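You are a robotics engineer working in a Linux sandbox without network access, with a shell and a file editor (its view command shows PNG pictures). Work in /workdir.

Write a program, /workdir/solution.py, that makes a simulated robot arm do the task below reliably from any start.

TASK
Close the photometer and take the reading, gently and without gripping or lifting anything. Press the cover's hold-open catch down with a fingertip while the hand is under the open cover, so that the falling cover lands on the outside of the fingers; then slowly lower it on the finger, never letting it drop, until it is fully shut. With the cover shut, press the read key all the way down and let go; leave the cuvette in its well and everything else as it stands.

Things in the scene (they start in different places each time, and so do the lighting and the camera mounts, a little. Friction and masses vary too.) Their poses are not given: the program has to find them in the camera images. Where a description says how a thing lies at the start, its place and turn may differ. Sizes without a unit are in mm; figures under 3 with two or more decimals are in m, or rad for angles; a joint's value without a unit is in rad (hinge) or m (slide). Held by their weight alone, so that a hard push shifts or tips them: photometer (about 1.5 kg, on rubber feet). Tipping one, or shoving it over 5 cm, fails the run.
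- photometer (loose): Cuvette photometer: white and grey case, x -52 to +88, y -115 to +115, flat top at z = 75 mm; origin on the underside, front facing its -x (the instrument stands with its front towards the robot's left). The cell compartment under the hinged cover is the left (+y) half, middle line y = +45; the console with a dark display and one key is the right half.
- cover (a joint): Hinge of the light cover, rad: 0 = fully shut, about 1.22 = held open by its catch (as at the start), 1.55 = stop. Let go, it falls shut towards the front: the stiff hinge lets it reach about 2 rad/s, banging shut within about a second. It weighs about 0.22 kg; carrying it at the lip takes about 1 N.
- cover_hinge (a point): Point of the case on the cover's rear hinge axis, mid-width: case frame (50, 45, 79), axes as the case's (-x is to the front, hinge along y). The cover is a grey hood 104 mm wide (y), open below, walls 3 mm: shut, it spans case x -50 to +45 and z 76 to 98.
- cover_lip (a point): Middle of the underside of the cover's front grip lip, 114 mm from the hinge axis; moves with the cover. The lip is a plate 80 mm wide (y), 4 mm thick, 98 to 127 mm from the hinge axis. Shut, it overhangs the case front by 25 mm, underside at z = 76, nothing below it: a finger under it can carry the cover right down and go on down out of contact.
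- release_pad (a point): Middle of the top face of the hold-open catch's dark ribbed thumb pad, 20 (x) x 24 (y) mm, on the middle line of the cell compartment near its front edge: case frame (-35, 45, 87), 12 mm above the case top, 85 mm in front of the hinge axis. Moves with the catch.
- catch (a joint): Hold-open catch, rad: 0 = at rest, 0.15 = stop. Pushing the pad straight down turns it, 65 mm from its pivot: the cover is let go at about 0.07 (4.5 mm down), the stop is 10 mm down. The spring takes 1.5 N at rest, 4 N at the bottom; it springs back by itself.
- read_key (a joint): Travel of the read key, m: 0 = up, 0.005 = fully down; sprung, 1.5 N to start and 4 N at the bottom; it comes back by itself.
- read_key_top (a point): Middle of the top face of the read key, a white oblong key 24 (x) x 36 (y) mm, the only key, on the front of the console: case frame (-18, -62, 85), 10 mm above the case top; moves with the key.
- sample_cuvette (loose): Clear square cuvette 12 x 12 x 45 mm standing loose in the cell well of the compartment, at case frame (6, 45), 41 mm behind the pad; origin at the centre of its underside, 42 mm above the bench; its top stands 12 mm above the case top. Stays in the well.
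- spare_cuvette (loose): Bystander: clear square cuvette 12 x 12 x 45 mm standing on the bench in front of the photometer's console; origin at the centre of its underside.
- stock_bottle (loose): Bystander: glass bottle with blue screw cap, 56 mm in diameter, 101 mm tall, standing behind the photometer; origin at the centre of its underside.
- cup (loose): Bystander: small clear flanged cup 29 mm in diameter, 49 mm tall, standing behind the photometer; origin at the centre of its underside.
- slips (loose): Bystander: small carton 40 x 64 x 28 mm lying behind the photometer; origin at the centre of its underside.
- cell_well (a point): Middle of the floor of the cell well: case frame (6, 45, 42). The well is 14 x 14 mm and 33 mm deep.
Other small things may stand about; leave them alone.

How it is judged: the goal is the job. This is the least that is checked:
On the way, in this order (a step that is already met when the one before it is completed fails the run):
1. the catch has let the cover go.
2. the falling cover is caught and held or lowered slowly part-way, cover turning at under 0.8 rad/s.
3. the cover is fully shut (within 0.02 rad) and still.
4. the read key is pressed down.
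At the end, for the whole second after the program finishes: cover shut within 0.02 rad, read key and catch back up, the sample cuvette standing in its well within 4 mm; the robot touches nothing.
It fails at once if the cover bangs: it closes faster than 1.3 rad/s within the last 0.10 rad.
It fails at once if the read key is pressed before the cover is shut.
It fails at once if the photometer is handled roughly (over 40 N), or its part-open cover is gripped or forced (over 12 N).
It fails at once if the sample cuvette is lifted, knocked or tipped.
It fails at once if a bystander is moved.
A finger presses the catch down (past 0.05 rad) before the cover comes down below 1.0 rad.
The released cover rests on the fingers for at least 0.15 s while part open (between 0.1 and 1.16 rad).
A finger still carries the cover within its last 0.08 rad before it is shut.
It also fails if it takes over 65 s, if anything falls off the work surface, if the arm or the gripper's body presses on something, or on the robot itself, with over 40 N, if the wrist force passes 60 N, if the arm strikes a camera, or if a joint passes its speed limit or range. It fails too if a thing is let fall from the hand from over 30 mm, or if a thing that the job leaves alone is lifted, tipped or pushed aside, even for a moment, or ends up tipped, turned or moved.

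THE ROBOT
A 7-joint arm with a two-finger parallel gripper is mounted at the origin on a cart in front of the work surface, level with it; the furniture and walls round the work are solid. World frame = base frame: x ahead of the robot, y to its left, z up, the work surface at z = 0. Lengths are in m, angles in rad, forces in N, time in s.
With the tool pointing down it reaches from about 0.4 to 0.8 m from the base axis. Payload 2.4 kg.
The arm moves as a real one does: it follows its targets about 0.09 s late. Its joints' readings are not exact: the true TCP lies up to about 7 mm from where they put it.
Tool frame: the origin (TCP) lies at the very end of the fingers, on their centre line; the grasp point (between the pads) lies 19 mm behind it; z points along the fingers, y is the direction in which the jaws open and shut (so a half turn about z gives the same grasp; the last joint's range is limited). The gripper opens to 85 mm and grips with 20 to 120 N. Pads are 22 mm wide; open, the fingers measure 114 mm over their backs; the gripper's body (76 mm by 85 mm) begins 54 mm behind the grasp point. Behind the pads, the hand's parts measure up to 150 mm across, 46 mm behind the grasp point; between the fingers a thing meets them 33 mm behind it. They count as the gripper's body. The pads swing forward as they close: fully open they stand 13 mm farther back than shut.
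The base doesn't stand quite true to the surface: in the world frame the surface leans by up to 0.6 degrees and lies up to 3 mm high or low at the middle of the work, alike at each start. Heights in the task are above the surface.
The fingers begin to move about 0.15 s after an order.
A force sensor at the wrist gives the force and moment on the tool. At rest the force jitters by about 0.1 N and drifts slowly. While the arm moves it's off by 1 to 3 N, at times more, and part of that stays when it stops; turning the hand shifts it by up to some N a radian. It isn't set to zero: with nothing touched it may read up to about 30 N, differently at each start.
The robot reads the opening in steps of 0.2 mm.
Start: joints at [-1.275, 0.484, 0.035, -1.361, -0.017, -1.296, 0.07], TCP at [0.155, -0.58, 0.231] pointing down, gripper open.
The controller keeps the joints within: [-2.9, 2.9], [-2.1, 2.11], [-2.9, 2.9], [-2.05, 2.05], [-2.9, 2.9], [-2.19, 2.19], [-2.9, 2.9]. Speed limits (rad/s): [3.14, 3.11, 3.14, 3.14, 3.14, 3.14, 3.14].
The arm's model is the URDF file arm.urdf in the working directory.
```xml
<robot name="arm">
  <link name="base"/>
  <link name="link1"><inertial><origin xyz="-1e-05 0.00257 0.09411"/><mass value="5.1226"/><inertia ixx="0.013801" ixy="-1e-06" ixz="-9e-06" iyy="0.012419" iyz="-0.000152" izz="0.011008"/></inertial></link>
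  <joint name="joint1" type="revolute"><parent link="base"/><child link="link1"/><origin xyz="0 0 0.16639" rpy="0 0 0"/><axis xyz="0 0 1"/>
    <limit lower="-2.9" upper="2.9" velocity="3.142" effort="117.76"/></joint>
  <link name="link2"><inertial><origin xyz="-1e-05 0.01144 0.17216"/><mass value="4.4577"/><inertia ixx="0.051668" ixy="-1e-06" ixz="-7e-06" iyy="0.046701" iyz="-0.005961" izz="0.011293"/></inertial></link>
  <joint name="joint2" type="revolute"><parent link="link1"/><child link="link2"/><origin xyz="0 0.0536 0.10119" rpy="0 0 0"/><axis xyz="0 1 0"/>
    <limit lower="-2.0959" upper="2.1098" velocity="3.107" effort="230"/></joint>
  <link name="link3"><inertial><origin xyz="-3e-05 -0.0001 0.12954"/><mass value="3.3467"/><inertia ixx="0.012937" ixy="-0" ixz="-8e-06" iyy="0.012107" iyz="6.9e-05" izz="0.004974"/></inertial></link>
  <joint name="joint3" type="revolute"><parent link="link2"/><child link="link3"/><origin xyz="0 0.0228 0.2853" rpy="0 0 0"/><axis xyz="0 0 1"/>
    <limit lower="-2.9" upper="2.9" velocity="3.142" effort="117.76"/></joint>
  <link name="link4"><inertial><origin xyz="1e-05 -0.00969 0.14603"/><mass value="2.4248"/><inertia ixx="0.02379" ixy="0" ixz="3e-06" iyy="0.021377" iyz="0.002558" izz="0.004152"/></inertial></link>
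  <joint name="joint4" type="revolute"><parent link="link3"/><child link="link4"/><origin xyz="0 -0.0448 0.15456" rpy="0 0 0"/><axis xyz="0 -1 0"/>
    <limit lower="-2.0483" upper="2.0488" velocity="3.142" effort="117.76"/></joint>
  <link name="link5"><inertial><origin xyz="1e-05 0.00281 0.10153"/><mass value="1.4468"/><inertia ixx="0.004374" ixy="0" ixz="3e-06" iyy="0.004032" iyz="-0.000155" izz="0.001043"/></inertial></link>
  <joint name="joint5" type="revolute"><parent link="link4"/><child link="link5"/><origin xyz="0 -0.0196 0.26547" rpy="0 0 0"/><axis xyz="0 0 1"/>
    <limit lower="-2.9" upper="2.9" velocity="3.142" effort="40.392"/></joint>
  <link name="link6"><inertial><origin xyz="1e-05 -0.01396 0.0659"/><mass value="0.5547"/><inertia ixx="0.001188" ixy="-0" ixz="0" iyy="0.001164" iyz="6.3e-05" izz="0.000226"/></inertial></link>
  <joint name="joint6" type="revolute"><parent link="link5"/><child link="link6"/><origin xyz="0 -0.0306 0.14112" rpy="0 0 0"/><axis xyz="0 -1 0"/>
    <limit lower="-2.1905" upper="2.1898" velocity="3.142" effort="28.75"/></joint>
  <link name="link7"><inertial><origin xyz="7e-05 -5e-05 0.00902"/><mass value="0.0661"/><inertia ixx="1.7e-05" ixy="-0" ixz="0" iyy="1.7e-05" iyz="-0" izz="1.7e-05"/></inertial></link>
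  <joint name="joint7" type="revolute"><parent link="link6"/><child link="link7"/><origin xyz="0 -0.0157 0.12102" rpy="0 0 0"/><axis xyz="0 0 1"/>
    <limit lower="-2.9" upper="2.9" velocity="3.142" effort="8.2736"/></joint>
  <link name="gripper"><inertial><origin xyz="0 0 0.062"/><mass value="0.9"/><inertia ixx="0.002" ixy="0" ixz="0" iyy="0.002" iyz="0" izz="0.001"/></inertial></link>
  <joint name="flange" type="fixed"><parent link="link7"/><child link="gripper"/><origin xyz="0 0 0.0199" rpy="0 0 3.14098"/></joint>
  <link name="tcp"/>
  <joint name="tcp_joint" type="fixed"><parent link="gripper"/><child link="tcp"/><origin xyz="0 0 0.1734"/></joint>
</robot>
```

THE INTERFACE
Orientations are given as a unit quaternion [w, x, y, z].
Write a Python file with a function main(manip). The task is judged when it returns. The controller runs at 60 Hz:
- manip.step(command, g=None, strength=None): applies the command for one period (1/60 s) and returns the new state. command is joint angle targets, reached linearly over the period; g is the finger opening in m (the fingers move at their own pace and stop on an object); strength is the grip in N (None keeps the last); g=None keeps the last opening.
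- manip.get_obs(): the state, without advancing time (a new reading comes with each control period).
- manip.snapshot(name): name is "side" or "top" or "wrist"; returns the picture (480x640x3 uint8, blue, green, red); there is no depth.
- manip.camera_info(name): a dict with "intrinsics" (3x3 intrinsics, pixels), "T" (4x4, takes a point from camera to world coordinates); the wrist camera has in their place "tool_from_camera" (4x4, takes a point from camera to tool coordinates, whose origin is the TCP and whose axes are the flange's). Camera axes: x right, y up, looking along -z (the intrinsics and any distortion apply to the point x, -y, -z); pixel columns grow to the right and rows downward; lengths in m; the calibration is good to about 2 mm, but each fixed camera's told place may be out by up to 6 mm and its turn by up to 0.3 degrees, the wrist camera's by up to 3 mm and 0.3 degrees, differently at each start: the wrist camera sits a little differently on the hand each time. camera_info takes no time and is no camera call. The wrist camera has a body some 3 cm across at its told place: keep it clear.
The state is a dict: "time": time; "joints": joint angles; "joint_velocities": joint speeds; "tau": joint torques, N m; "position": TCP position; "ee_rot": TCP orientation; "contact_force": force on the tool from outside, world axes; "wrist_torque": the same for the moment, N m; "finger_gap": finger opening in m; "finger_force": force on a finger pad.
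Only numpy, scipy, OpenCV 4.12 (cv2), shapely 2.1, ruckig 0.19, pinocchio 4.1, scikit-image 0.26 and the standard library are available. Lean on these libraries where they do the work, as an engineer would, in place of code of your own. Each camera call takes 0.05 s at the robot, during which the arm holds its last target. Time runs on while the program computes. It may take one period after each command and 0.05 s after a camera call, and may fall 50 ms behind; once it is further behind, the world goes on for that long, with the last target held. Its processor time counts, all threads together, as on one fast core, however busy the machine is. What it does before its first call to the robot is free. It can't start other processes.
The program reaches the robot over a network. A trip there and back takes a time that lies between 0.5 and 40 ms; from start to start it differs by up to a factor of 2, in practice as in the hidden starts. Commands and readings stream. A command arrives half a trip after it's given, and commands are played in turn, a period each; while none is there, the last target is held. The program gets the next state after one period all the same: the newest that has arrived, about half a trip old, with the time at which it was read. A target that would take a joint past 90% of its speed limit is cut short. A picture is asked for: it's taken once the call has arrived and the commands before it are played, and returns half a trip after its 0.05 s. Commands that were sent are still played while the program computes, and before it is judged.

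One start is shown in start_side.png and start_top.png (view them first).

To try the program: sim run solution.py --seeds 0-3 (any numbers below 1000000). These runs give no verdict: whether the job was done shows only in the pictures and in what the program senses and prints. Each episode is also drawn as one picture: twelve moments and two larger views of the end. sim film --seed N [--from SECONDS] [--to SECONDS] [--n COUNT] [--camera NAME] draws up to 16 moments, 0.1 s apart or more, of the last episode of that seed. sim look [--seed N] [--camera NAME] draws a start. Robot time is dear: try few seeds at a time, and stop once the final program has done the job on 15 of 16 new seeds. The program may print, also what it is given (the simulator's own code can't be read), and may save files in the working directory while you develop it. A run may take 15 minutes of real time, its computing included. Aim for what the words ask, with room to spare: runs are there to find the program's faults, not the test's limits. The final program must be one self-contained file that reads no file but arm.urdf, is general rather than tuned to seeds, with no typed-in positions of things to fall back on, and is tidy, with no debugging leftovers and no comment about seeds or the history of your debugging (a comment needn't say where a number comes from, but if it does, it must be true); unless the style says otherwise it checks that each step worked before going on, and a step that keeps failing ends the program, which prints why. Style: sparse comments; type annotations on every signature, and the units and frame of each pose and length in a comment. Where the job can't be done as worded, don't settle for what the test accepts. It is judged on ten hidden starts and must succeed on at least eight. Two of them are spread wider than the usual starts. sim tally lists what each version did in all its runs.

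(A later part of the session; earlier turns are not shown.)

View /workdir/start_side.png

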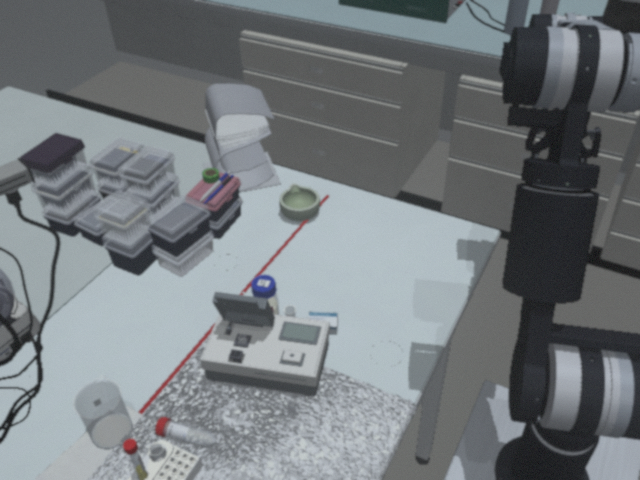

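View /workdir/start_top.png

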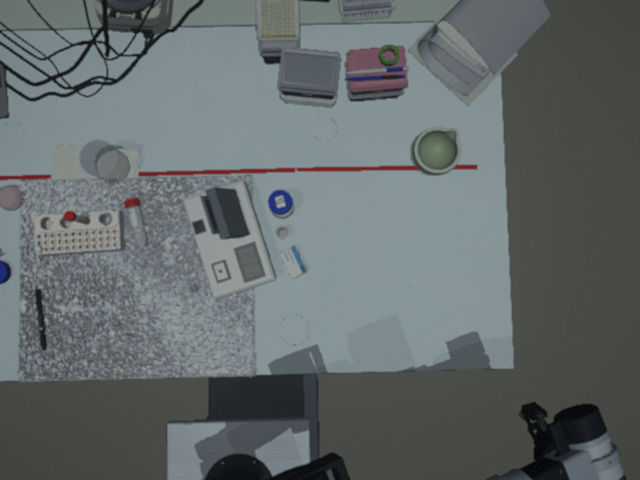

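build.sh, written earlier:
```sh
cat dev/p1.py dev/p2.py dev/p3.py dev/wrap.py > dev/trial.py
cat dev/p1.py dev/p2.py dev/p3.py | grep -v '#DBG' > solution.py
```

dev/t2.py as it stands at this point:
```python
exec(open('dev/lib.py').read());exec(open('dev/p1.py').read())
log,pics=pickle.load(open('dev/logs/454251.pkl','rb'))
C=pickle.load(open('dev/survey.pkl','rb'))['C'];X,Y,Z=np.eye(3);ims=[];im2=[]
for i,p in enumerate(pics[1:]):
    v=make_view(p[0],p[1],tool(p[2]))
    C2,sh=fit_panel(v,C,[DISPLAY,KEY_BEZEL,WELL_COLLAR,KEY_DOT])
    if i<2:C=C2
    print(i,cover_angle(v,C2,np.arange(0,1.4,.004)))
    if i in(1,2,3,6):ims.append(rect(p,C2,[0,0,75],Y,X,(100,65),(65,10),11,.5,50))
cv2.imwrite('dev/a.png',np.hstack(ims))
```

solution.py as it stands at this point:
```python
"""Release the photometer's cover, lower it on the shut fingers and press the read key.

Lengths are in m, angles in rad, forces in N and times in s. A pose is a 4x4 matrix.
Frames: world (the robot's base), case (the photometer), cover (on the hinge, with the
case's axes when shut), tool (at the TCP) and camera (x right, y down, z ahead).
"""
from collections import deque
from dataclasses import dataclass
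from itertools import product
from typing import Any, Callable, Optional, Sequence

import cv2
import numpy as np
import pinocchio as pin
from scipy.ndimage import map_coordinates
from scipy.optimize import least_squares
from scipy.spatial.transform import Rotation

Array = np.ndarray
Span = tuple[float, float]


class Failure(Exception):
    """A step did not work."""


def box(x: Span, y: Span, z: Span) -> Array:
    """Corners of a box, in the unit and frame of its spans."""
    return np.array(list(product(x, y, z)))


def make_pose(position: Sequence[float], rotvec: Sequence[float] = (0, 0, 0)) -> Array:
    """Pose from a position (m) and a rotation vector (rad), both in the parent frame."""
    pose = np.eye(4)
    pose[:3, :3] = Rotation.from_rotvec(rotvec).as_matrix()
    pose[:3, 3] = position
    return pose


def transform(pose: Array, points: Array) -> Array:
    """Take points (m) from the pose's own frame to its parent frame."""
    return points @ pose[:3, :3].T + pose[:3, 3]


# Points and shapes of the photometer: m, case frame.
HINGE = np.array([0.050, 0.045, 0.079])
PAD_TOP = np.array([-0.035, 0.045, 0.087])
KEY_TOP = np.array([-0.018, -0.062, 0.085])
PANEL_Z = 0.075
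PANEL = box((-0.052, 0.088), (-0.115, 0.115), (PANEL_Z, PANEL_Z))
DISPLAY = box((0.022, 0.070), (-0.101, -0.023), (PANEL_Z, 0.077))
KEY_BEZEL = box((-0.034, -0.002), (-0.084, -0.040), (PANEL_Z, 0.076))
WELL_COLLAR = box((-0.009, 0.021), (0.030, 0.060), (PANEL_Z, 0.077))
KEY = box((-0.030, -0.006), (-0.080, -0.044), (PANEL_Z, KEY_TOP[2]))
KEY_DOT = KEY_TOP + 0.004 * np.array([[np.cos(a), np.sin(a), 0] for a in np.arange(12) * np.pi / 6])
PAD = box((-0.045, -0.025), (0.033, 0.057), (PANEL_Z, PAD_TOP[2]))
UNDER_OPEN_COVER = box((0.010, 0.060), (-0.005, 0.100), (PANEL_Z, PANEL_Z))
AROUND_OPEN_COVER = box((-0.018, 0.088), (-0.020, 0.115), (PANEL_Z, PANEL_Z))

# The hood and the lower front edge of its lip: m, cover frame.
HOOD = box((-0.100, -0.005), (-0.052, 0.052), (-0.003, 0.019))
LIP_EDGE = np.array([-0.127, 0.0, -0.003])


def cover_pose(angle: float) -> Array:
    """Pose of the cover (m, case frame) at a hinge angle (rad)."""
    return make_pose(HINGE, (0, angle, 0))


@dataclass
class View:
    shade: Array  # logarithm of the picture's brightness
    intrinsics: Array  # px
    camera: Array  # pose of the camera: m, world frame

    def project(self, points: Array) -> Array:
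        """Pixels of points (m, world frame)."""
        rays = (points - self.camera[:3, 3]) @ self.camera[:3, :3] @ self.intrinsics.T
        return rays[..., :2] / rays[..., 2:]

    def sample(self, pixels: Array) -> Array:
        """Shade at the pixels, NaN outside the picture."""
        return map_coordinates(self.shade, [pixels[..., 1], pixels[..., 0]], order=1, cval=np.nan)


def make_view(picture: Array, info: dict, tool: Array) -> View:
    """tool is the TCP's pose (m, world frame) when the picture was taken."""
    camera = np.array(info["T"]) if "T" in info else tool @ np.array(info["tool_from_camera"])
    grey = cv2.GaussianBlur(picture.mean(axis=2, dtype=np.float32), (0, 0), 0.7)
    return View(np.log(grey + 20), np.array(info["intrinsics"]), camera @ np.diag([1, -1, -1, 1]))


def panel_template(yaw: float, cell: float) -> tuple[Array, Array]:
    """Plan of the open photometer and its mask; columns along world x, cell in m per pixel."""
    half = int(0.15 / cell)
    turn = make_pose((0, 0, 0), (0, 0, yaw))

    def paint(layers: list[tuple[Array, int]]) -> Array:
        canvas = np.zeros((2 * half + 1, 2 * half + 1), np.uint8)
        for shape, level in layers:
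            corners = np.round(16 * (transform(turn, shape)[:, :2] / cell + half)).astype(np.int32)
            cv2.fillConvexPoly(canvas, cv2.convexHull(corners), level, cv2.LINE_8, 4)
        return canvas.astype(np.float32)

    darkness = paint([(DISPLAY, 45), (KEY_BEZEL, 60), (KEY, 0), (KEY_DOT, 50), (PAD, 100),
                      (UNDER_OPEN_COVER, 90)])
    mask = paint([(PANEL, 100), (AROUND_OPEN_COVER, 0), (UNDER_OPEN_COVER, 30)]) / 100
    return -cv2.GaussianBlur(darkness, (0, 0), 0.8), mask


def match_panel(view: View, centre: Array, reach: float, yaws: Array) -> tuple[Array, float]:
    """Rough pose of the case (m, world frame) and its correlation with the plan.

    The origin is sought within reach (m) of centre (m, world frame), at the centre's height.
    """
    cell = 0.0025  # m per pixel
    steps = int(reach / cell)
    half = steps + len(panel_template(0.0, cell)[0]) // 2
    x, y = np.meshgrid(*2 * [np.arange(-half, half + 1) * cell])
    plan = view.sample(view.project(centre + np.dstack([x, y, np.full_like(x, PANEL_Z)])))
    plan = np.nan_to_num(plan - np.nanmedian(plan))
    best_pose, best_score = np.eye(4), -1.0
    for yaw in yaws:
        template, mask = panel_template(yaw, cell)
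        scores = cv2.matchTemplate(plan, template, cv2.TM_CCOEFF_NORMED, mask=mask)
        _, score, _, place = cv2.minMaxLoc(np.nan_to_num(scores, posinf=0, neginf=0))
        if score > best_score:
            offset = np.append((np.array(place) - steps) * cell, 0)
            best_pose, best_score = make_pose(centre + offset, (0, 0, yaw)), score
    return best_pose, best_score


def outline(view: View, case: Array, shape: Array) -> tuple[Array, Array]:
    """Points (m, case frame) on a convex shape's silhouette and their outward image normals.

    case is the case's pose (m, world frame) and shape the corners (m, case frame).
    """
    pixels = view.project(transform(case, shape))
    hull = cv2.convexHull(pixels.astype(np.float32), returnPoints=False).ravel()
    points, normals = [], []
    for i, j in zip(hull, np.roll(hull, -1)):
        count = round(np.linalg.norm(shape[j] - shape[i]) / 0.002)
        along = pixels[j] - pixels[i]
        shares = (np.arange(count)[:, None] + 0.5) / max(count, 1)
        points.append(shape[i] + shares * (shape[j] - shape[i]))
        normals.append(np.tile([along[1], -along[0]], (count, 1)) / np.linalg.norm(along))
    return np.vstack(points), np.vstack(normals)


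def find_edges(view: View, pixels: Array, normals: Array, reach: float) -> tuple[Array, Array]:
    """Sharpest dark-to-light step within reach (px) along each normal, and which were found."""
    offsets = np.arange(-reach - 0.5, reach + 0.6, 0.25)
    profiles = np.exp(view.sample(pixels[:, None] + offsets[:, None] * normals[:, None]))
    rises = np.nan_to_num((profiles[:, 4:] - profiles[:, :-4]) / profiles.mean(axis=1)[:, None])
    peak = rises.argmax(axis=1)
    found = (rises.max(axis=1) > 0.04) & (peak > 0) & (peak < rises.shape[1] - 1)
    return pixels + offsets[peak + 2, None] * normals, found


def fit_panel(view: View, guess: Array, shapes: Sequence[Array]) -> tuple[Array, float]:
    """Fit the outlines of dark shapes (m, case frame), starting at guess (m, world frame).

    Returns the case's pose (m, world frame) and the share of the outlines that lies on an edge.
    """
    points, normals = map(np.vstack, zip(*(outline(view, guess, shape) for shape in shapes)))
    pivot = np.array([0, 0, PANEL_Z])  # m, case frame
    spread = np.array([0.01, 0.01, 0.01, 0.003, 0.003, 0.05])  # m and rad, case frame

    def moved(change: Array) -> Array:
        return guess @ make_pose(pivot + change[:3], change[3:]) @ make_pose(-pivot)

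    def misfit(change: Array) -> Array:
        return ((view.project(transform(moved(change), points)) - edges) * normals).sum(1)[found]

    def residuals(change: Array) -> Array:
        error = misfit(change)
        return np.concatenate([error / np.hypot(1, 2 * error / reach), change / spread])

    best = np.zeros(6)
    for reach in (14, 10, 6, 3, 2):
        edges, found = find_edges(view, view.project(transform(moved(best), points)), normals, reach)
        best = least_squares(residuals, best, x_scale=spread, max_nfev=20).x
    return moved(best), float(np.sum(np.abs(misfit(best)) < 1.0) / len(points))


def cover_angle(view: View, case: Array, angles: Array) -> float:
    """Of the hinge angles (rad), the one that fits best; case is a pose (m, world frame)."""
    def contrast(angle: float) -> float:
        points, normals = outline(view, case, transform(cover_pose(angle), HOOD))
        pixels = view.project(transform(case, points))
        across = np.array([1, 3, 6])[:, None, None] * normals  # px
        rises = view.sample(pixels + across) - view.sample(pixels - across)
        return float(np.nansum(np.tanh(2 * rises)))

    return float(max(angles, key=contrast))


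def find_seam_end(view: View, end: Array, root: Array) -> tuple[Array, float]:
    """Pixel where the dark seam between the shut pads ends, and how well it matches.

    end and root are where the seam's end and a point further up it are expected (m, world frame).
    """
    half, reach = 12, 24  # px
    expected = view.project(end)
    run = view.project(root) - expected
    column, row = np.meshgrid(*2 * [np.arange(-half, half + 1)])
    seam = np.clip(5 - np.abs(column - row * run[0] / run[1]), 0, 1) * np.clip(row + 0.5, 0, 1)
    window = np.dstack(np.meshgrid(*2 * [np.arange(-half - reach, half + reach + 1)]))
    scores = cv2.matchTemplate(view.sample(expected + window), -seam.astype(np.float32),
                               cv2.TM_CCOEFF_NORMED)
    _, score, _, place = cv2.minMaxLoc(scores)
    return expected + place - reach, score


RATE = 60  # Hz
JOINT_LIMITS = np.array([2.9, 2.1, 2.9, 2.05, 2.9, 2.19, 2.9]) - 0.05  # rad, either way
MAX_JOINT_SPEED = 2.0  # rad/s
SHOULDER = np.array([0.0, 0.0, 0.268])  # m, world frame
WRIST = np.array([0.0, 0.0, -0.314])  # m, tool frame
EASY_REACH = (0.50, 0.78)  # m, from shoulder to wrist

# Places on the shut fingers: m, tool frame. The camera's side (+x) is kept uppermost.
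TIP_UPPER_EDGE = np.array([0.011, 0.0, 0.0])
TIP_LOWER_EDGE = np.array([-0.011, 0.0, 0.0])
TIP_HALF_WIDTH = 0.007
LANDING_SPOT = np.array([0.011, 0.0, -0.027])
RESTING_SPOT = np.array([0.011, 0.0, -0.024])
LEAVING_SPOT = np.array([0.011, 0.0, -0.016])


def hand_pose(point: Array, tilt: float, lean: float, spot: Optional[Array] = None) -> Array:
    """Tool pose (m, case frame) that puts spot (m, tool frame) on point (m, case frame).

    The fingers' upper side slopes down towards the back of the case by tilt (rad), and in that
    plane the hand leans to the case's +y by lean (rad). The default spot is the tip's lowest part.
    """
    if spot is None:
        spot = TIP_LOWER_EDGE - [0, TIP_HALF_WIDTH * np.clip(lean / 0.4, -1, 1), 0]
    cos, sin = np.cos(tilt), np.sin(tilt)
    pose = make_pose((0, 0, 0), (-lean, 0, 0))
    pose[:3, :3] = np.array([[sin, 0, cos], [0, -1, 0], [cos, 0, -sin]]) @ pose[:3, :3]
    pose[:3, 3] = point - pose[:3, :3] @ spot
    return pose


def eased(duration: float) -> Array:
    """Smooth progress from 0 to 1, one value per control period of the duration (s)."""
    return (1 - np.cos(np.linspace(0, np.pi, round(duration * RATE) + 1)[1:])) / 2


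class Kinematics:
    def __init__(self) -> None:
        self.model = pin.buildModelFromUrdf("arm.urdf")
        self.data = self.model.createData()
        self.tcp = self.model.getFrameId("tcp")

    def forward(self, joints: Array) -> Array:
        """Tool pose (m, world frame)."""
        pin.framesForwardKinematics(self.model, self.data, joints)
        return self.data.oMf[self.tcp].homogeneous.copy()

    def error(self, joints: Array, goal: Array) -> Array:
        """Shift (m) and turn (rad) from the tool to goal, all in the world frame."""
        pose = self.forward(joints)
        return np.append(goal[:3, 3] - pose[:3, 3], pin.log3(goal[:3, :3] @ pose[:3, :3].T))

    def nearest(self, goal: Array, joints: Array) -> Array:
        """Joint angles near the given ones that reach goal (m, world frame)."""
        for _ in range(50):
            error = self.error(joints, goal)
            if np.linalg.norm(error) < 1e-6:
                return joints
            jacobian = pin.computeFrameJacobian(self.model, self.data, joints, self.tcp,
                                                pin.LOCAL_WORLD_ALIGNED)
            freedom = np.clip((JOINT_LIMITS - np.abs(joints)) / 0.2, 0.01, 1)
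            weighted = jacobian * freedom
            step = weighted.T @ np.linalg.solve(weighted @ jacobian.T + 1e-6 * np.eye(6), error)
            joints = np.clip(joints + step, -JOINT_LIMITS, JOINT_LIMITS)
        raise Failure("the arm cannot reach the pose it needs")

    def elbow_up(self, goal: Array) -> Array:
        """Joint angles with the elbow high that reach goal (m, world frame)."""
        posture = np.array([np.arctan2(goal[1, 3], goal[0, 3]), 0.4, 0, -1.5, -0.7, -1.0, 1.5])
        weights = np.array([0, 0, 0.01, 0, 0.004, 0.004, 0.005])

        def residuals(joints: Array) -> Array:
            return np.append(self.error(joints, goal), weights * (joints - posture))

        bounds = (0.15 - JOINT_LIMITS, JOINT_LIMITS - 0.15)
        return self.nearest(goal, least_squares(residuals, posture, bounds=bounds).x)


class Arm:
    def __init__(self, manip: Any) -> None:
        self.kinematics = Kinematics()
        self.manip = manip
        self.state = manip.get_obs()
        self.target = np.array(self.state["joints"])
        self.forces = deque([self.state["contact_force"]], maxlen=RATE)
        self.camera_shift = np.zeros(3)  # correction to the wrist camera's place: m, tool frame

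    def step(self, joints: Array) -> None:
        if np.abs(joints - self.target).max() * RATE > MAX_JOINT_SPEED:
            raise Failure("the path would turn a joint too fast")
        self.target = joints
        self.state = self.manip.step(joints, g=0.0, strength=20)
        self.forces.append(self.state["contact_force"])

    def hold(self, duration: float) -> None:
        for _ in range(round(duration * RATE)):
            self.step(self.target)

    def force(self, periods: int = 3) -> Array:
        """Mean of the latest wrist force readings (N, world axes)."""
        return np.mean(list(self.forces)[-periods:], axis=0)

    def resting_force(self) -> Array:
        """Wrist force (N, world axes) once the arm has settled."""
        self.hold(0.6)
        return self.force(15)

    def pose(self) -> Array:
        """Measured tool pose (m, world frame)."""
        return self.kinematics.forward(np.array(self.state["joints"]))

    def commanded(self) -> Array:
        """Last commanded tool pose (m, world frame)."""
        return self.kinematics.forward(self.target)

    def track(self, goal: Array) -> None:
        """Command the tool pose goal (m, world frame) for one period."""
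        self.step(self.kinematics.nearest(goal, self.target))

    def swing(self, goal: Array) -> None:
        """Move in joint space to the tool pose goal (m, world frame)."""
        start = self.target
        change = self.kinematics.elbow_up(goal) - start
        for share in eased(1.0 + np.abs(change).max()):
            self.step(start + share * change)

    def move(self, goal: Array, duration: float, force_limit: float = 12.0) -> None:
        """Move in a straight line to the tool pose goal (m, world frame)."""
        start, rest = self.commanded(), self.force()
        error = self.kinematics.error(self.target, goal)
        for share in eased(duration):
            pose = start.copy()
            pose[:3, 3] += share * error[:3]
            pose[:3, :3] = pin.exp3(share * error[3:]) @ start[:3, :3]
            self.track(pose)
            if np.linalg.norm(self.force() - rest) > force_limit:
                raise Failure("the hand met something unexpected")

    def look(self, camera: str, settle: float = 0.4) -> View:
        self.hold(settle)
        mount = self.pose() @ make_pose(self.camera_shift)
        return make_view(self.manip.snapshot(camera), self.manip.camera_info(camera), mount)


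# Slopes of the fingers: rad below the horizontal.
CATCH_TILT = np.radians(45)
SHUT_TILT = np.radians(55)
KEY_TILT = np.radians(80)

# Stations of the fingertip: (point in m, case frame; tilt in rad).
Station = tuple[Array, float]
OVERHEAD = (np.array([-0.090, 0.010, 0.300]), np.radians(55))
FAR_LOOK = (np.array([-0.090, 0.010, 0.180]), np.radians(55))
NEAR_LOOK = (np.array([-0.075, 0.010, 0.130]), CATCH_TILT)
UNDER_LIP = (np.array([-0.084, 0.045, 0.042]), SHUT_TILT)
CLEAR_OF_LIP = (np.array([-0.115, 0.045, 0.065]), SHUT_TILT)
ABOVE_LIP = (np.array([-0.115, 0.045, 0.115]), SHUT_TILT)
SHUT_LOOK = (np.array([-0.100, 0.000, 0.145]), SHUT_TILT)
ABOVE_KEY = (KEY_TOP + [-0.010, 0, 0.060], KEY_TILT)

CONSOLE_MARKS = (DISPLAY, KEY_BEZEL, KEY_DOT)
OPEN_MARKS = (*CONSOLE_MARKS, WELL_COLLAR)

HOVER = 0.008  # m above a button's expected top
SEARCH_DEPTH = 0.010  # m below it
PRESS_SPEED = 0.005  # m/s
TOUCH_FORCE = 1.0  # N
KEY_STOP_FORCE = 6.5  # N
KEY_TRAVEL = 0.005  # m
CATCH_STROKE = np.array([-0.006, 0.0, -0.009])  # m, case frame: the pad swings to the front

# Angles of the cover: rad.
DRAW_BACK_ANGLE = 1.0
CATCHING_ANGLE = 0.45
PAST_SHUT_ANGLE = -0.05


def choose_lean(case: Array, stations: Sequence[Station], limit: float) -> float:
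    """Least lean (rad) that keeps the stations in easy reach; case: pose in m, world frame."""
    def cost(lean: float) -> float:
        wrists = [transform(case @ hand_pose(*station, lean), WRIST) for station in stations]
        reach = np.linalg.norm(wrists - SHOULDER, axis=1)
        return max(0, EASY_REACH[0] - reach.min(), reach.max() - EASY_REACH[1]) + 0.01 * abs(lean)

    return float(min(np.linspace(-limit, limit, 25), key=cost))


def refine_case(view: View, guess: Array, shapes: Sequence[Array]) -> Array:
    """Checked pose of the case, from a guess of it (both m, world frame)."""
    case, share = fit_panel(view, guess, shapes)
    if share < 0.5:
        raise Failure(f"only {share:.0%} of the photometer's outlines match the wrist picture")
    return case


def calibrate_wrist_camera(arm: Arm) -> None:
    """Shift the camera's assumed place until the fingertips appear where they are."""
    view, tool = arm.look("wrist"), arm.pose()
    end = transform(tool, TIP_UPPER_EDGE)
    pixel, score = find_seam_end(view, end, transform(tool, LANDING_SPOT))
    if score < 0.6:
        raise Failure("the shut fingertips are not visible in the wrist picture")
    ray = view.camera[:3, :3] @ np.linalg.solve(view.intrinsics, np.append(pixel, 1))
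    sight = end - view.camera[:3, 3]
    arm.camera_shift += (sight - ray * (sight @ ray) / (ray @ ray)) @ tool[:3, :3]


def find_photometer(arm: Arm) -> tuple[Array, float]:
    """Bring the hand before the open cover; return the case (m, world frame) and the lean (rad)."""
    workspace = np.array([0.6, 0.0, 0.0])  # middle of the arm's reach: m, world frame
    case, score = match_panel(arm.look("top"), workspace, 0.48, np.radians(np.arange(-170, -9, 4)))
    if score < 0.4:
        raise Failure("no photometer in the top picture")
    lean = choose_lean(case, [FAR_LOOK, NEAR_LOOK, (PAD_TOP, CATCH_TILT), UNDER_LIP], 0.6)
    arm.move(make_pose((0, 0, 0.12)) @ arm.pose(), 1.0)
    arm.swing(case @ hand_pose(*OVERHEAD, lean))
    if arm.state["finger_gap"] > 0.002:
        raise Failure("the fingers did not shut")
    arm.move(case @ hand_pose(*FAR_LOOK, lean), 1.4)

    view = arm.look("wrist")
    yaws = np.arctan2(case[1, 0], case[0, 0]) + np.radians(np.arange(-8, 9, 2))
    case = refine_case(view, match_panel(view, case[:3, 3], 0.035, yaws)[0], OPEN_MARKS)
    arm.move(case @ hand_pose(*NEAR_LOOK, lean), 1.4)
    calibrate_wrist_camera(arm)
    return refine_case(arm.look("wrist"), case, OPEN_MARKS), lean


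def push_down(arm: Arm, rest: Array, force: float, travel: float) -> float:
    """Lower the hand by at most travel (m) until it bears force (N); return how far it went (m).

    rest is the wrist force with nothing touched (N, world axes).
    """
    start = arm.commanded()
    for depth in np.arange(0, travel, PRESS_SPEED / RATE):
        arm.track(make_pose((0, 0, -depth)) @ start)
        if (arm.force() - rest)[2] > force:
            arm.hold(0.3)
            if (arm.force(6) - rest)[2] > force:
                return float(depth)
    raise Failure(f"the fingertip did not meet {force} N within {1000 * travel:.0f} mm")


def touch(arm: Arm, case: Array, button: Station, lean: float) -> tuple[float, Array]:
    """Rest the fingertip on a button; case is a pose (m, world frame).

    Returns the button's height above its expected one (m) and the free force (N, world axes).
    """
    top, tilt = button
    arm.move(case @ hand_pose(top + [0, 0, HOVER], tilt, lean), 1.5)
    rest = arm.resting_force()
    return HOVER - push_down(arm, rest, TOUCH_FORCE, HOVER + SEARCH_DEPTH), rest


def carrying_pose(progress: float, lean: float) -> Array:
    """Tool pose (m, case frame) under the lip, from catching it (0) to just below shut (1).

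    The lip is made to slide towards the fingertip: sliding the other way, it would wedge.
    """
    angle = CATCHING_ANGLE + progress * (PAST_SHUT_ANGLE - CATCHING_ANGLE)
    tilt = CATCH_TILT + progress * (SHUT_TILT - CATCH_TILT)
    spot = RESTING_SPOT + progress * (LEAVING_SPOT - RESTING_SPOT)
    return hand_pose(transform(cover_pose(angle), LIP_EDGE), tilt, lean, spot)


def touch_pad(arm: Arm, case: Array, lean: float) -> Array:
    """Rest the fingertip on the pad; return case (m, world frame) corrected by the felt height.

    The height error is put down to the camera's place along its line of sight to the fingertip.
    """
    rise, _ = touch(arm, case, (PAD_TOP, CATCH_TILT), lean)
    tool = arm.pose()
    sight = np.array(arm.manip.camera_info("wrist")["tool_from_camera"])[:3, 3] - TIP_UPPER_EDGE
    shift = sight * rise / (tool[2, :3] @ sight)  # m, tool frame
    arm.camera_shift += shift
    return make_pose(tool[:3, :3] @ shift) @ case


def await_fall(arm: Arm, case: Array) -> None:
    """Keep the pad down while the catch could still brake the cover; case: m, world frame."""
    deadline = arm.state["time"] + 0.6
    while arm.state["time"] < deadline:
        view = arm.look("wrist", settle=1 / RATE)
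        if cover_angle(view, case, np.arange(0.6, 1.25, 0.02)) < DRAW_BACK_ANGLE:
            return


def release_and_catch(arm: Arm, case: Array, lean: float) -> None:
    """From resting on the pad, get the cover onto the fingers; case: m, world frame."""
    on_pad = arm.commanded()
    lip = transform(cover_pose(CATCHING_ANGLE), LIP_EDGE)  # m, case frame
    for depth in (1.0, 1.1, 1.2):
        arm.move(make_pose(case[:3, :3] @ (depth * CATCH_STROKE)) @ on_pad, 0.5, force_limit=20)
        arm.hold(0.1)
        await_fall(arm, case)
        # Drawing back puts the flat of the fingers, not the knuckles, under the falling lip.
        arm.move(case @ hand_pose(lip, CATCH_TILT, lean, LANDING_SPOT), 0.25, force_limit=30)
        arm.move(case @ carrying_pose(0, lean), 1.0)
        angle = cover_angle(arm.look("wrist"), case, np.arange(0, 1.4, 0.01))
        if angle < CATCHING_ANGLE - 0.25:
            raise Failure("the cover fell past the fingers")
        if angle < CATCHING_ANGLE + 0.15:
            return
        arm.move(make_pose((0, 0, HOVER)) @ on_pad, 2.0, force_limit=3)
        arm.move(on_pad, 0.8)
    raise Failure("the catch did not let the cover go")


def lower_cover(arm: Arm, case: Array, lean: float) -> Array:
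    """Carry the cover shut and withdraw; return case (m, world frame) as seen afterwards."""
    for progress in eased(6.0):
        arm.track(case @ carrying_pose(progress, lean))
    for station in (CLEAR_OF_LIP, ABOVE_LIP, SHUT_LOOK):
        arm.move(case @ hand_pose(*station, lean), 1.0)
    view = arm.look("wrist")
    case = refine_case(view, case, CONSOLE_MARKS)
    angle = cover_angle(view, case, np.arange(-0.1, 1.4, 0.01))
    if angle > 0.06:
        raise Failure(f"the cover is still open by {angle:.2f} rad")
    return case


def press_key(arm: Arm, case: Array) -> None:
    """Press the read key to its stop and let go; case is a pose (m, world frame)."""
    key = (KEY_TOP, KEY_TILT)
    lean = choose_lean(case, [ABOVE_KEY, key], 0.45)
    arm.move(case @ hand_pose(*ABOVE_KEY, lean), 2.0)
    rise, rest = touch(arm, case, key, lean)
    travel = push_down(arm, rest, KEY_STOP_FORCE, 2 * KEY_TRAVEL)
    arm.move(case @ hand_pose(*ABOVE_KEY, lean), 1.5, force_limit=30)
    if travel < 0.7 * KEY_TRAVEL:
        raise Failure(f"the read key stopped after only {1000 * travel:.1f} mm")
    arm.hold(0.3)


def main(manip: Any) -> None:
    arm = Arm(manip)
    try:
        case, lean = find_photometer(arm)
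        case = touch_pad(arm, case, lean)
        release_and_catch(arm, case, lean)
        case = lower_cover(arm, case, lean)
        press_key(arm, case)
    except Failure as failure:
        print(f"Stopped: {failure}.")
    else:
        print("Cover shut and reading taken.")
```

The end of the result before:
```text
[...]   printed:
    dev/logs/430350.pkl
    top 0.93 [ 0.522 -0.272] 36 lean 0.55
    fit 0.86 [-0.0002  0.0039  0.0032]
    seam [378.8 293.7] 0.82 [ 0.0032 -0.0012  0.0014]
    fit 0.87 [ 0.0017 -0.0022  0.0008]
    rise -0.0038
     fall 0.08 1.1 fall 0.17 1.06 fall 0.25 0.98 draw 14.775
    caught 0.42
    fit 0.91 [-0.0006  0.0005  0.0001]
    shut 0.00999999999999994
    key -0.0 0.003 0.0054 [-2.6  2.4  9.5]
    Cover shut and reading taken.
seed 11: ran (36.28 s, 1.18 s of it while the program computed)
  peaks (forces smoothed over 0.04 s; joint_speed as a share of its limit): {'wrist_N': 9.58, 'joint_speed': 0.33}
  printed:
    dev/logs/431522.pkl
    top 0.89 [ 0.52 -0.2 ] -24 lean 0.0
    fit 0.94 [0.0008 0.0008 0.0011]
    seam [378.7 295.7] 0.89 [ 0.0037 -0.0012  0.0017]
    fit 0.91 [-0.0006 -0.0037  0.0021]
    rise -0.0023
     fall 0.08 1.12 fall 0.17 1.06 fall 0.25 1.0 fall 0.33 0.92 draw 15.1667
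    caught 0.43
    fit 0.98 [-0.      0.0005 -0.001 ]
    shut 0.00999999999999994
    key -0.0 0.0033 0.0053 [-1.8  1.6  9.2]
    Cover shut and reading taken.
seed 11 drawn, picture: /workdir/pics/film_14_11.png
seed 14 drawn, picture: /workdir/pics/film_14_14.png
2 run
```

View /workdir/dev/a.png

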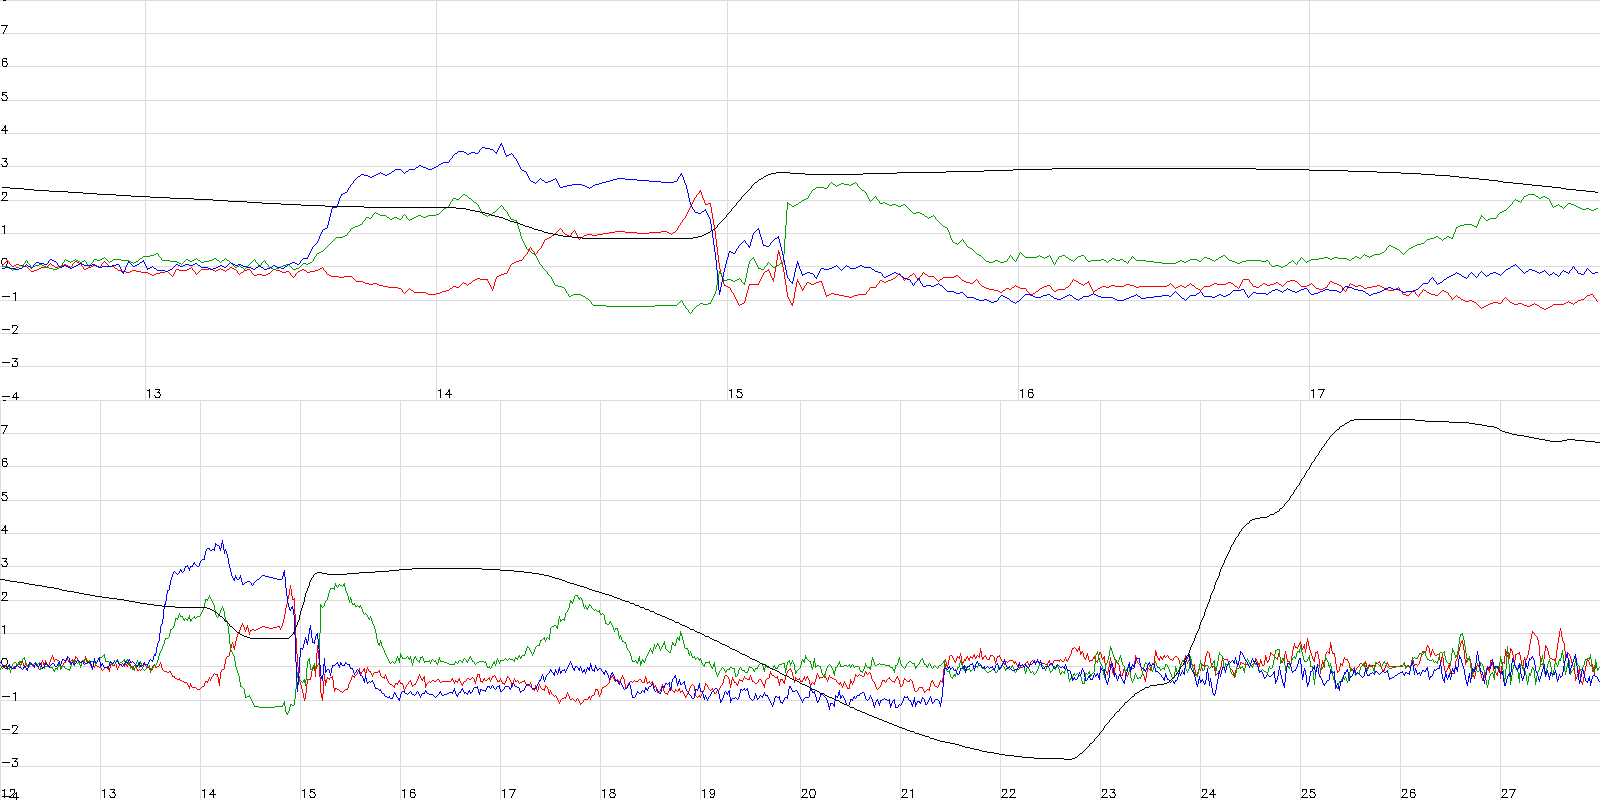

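```bash
cd /workdir; sed -i 's/^DRAW_BACK_ANGLE = 1.0$/DRAW_BACK_ANGLE = 1.03/; s/^HOVER = 0.008/HOVER = 0.010/; s/^SEARCH_DEPTH = 0.010/SEARCH_DEPTH = 0.011/' dev/p3.py; sh dev/build.sh
for s in $(seq 26 55); do p=$(sim look --seed $s --camera top | awk '{print $2}'); cp $p dev/tops/$s.png; done
cat > dev/t2.py <<'E'
import pickle
exec(open('solution.py').read())
o=pickle.load(open('dev/survey.pkl','rb'));R=[]
for s in range(2,56):
    im=cv2.imread('dev/tops/%d.png'%s);v=make_view(im,o['top'][1],None);a=(np.array([.6,0,0]),.48,np.radians(np.arange(-170,-9,4)))
    C,sc=match_panel(v,*a);h=cv2.convexHull(v.project(transform(C,PANEL)).astype(np.int32))
    m=np.zeros(im.shape[:2],np.uint8);cv2.fillConvexPoly(m,h,255)
    C2,s2=match_panel(make_view(cv2.inpaint(im,m,3,cv2.INPAINT_TELEA),o['top'][1],None),*a)
    cv2.polylines(im,[h],True,(0,0,255));R.append((round(sc,2),round(s2,2),s,C[:2,3].round(2).tolist(),round(np.degrees(np.arctan2(C[1,0],C[0,0]))+90),cv2.putText(im[90:390,70:450].copy(),str(s),(5,20),0,.7,(0,0,255),2)))
R.sort(key=lambda r:r[0])
for r in R:print(r[:5])
ims=[r[5] for r in R[:4]]+[r[5] for r in sorted(R,key=lambda r:-r[3][1]+r[4]*.001)[:4]]+[r[5] for r in sorted(R,key=lambda r:r[3][0]-r[4]*.001)[:4]]
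cv2.imwrite('dev/a.png',np.vstack([np.hstack(ims[i:i+4]) for i in (0,4,8)]))
E
python3 dev/t2.py; p=$(sim film --seed 11 --from 15.1 --to 16.2 --n 12 --camera wrist | grep -o '/workdir.*png'); cp $p dev/b.png;  p=$(sim film --seed 11 --from 18 --to 25 --n 12 --camera wrist | grep -o '/workdir.*png'); cp $p dev/c.png
```

View /workdir/dev/a.png

View /workdir/dev/b.png

View /workdir/dev/c.png

```text
(0.63, 0.58, 20, [0.56, -0.08], 0)
(0.7, 0.55, 44, [0.45, -0.24], 48)
(0.72, 0.53, 30, [0.54, -0.24], 28)
(0.73, 0.51, 25, [0.54, -0.18], 16)
(0.8, 0.65, 21, [0.49, -0.15], 20)
(0.8, 0.55, 31, [0.67, -0.09], 28)
(0.83, 0.54, 18, [0.57, -0.1], 0)
(0.83, 0.58, 27, [0.6, -0.19], 24)
(0.84, 0.59, 9, [0.64, -0.18], 24)
(0.84, 0.58, 10, [0.56, -0.22], 16)
(0.84, 0.58, 48, [0.51, -0.07], 44)
(0.85, 0.58, 50, [0.56, -0.12], 20)
(0.86, 0.6, 23, [0.62, -0.08], 0)
(0.86, 0.57, 41, [0.64, 0.02], 16)
(0.86, 0.56, 42, [0.5, -0.21], 20)
(0.86, 0.62, 45, [0.63, -0.13], 20)
(0.86, 0.55, 53, [0.53, -0.1], 28)
(0.87, 0.56, 2, [0.62, -0.26], -20)
(0.87, 0.57, 8, [0.52, 0.0], 28)
(0.87, 0.53, 13, [0.67, 0.05], 0)
(0.87, 0.55, 28, [0.63, -0.03], 0)
(0.87, 0.55, 35, [0.56, -0.13], 32)
(0.88, 0.57, 5, [0.58, -0.1], 0)
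(0.88, 0.54, 12, [0.65, -0.06], -12)
(0.89, 0.59, 11, [0.52, -0.19], -24)
(0.89, 0.55, 49, [0.63, -0.11], 40)
(0.9, 0.56, 15, [0.67, 0.0], 0)
(0.9, 0.56, 16, [0.51, -0.18], 16)
(0.9, 0.58, 17, [0.56, -0.23], 24)
(0.9, 0.59, 33, [0.49, -0.19], 12)
(0.9, 0.53, 37, [0.57, -0.07], 16)
(0.9, 0.53, 40, [0.62, -0.1], 4)
(0.9, 0.58, 43, [0.58, -0.21], 8)
(0.9, 0.56, 52, [0.65, -0.11], -12)
(0.91, 0.53, 3, [0.54, -0.18], 20)
(0.91, 0.66, 14, [0.52, -0.27], 36)
(0.91, 0.57, 19, [0.56, -0.18], 32)
(0.91, 0.55, 24, [0.52, -0.23], -8)
(0.91, 0.59, 46, [0.56, -0.29], -4)
(0.92, 0.53, 4, [0.62, -0.11], 4)
(0.92, 0.57, 29, [0.55, -0.19], -8)
(0.92, 0.55, 34, [0.63, -0.03], 4)
(0.92, 0.58, 39, [0.6, -0.13], 8)
(0.92, 0.54, 54, [0.49, -0.22], -12)
(0.93, 0.56, 6, [0.62, -0.2], 4)
(0.93, 0.6, 22, [0.55, -0.19], 20)
(0.93, 0.55, 26, [0.52, -0.14], 12)
(0.93, 0.58, 32, [0.56, -0.22], -8)
(0.93, 0.58, 47, [0.62, -0.11], -4)
(0.93, 0.55, 51, [0.57, -0.18], -20)
(0.93, 0.55, 55, [0.57, -0.02], 12)
(0.94, 0.58, 36, [0.55, -0.22], 4)
(0.94, 0.57, 38, [0.48, -0.16], 20)
(0.95, 0.56, 7, [0.63, -0.09], -20)
```

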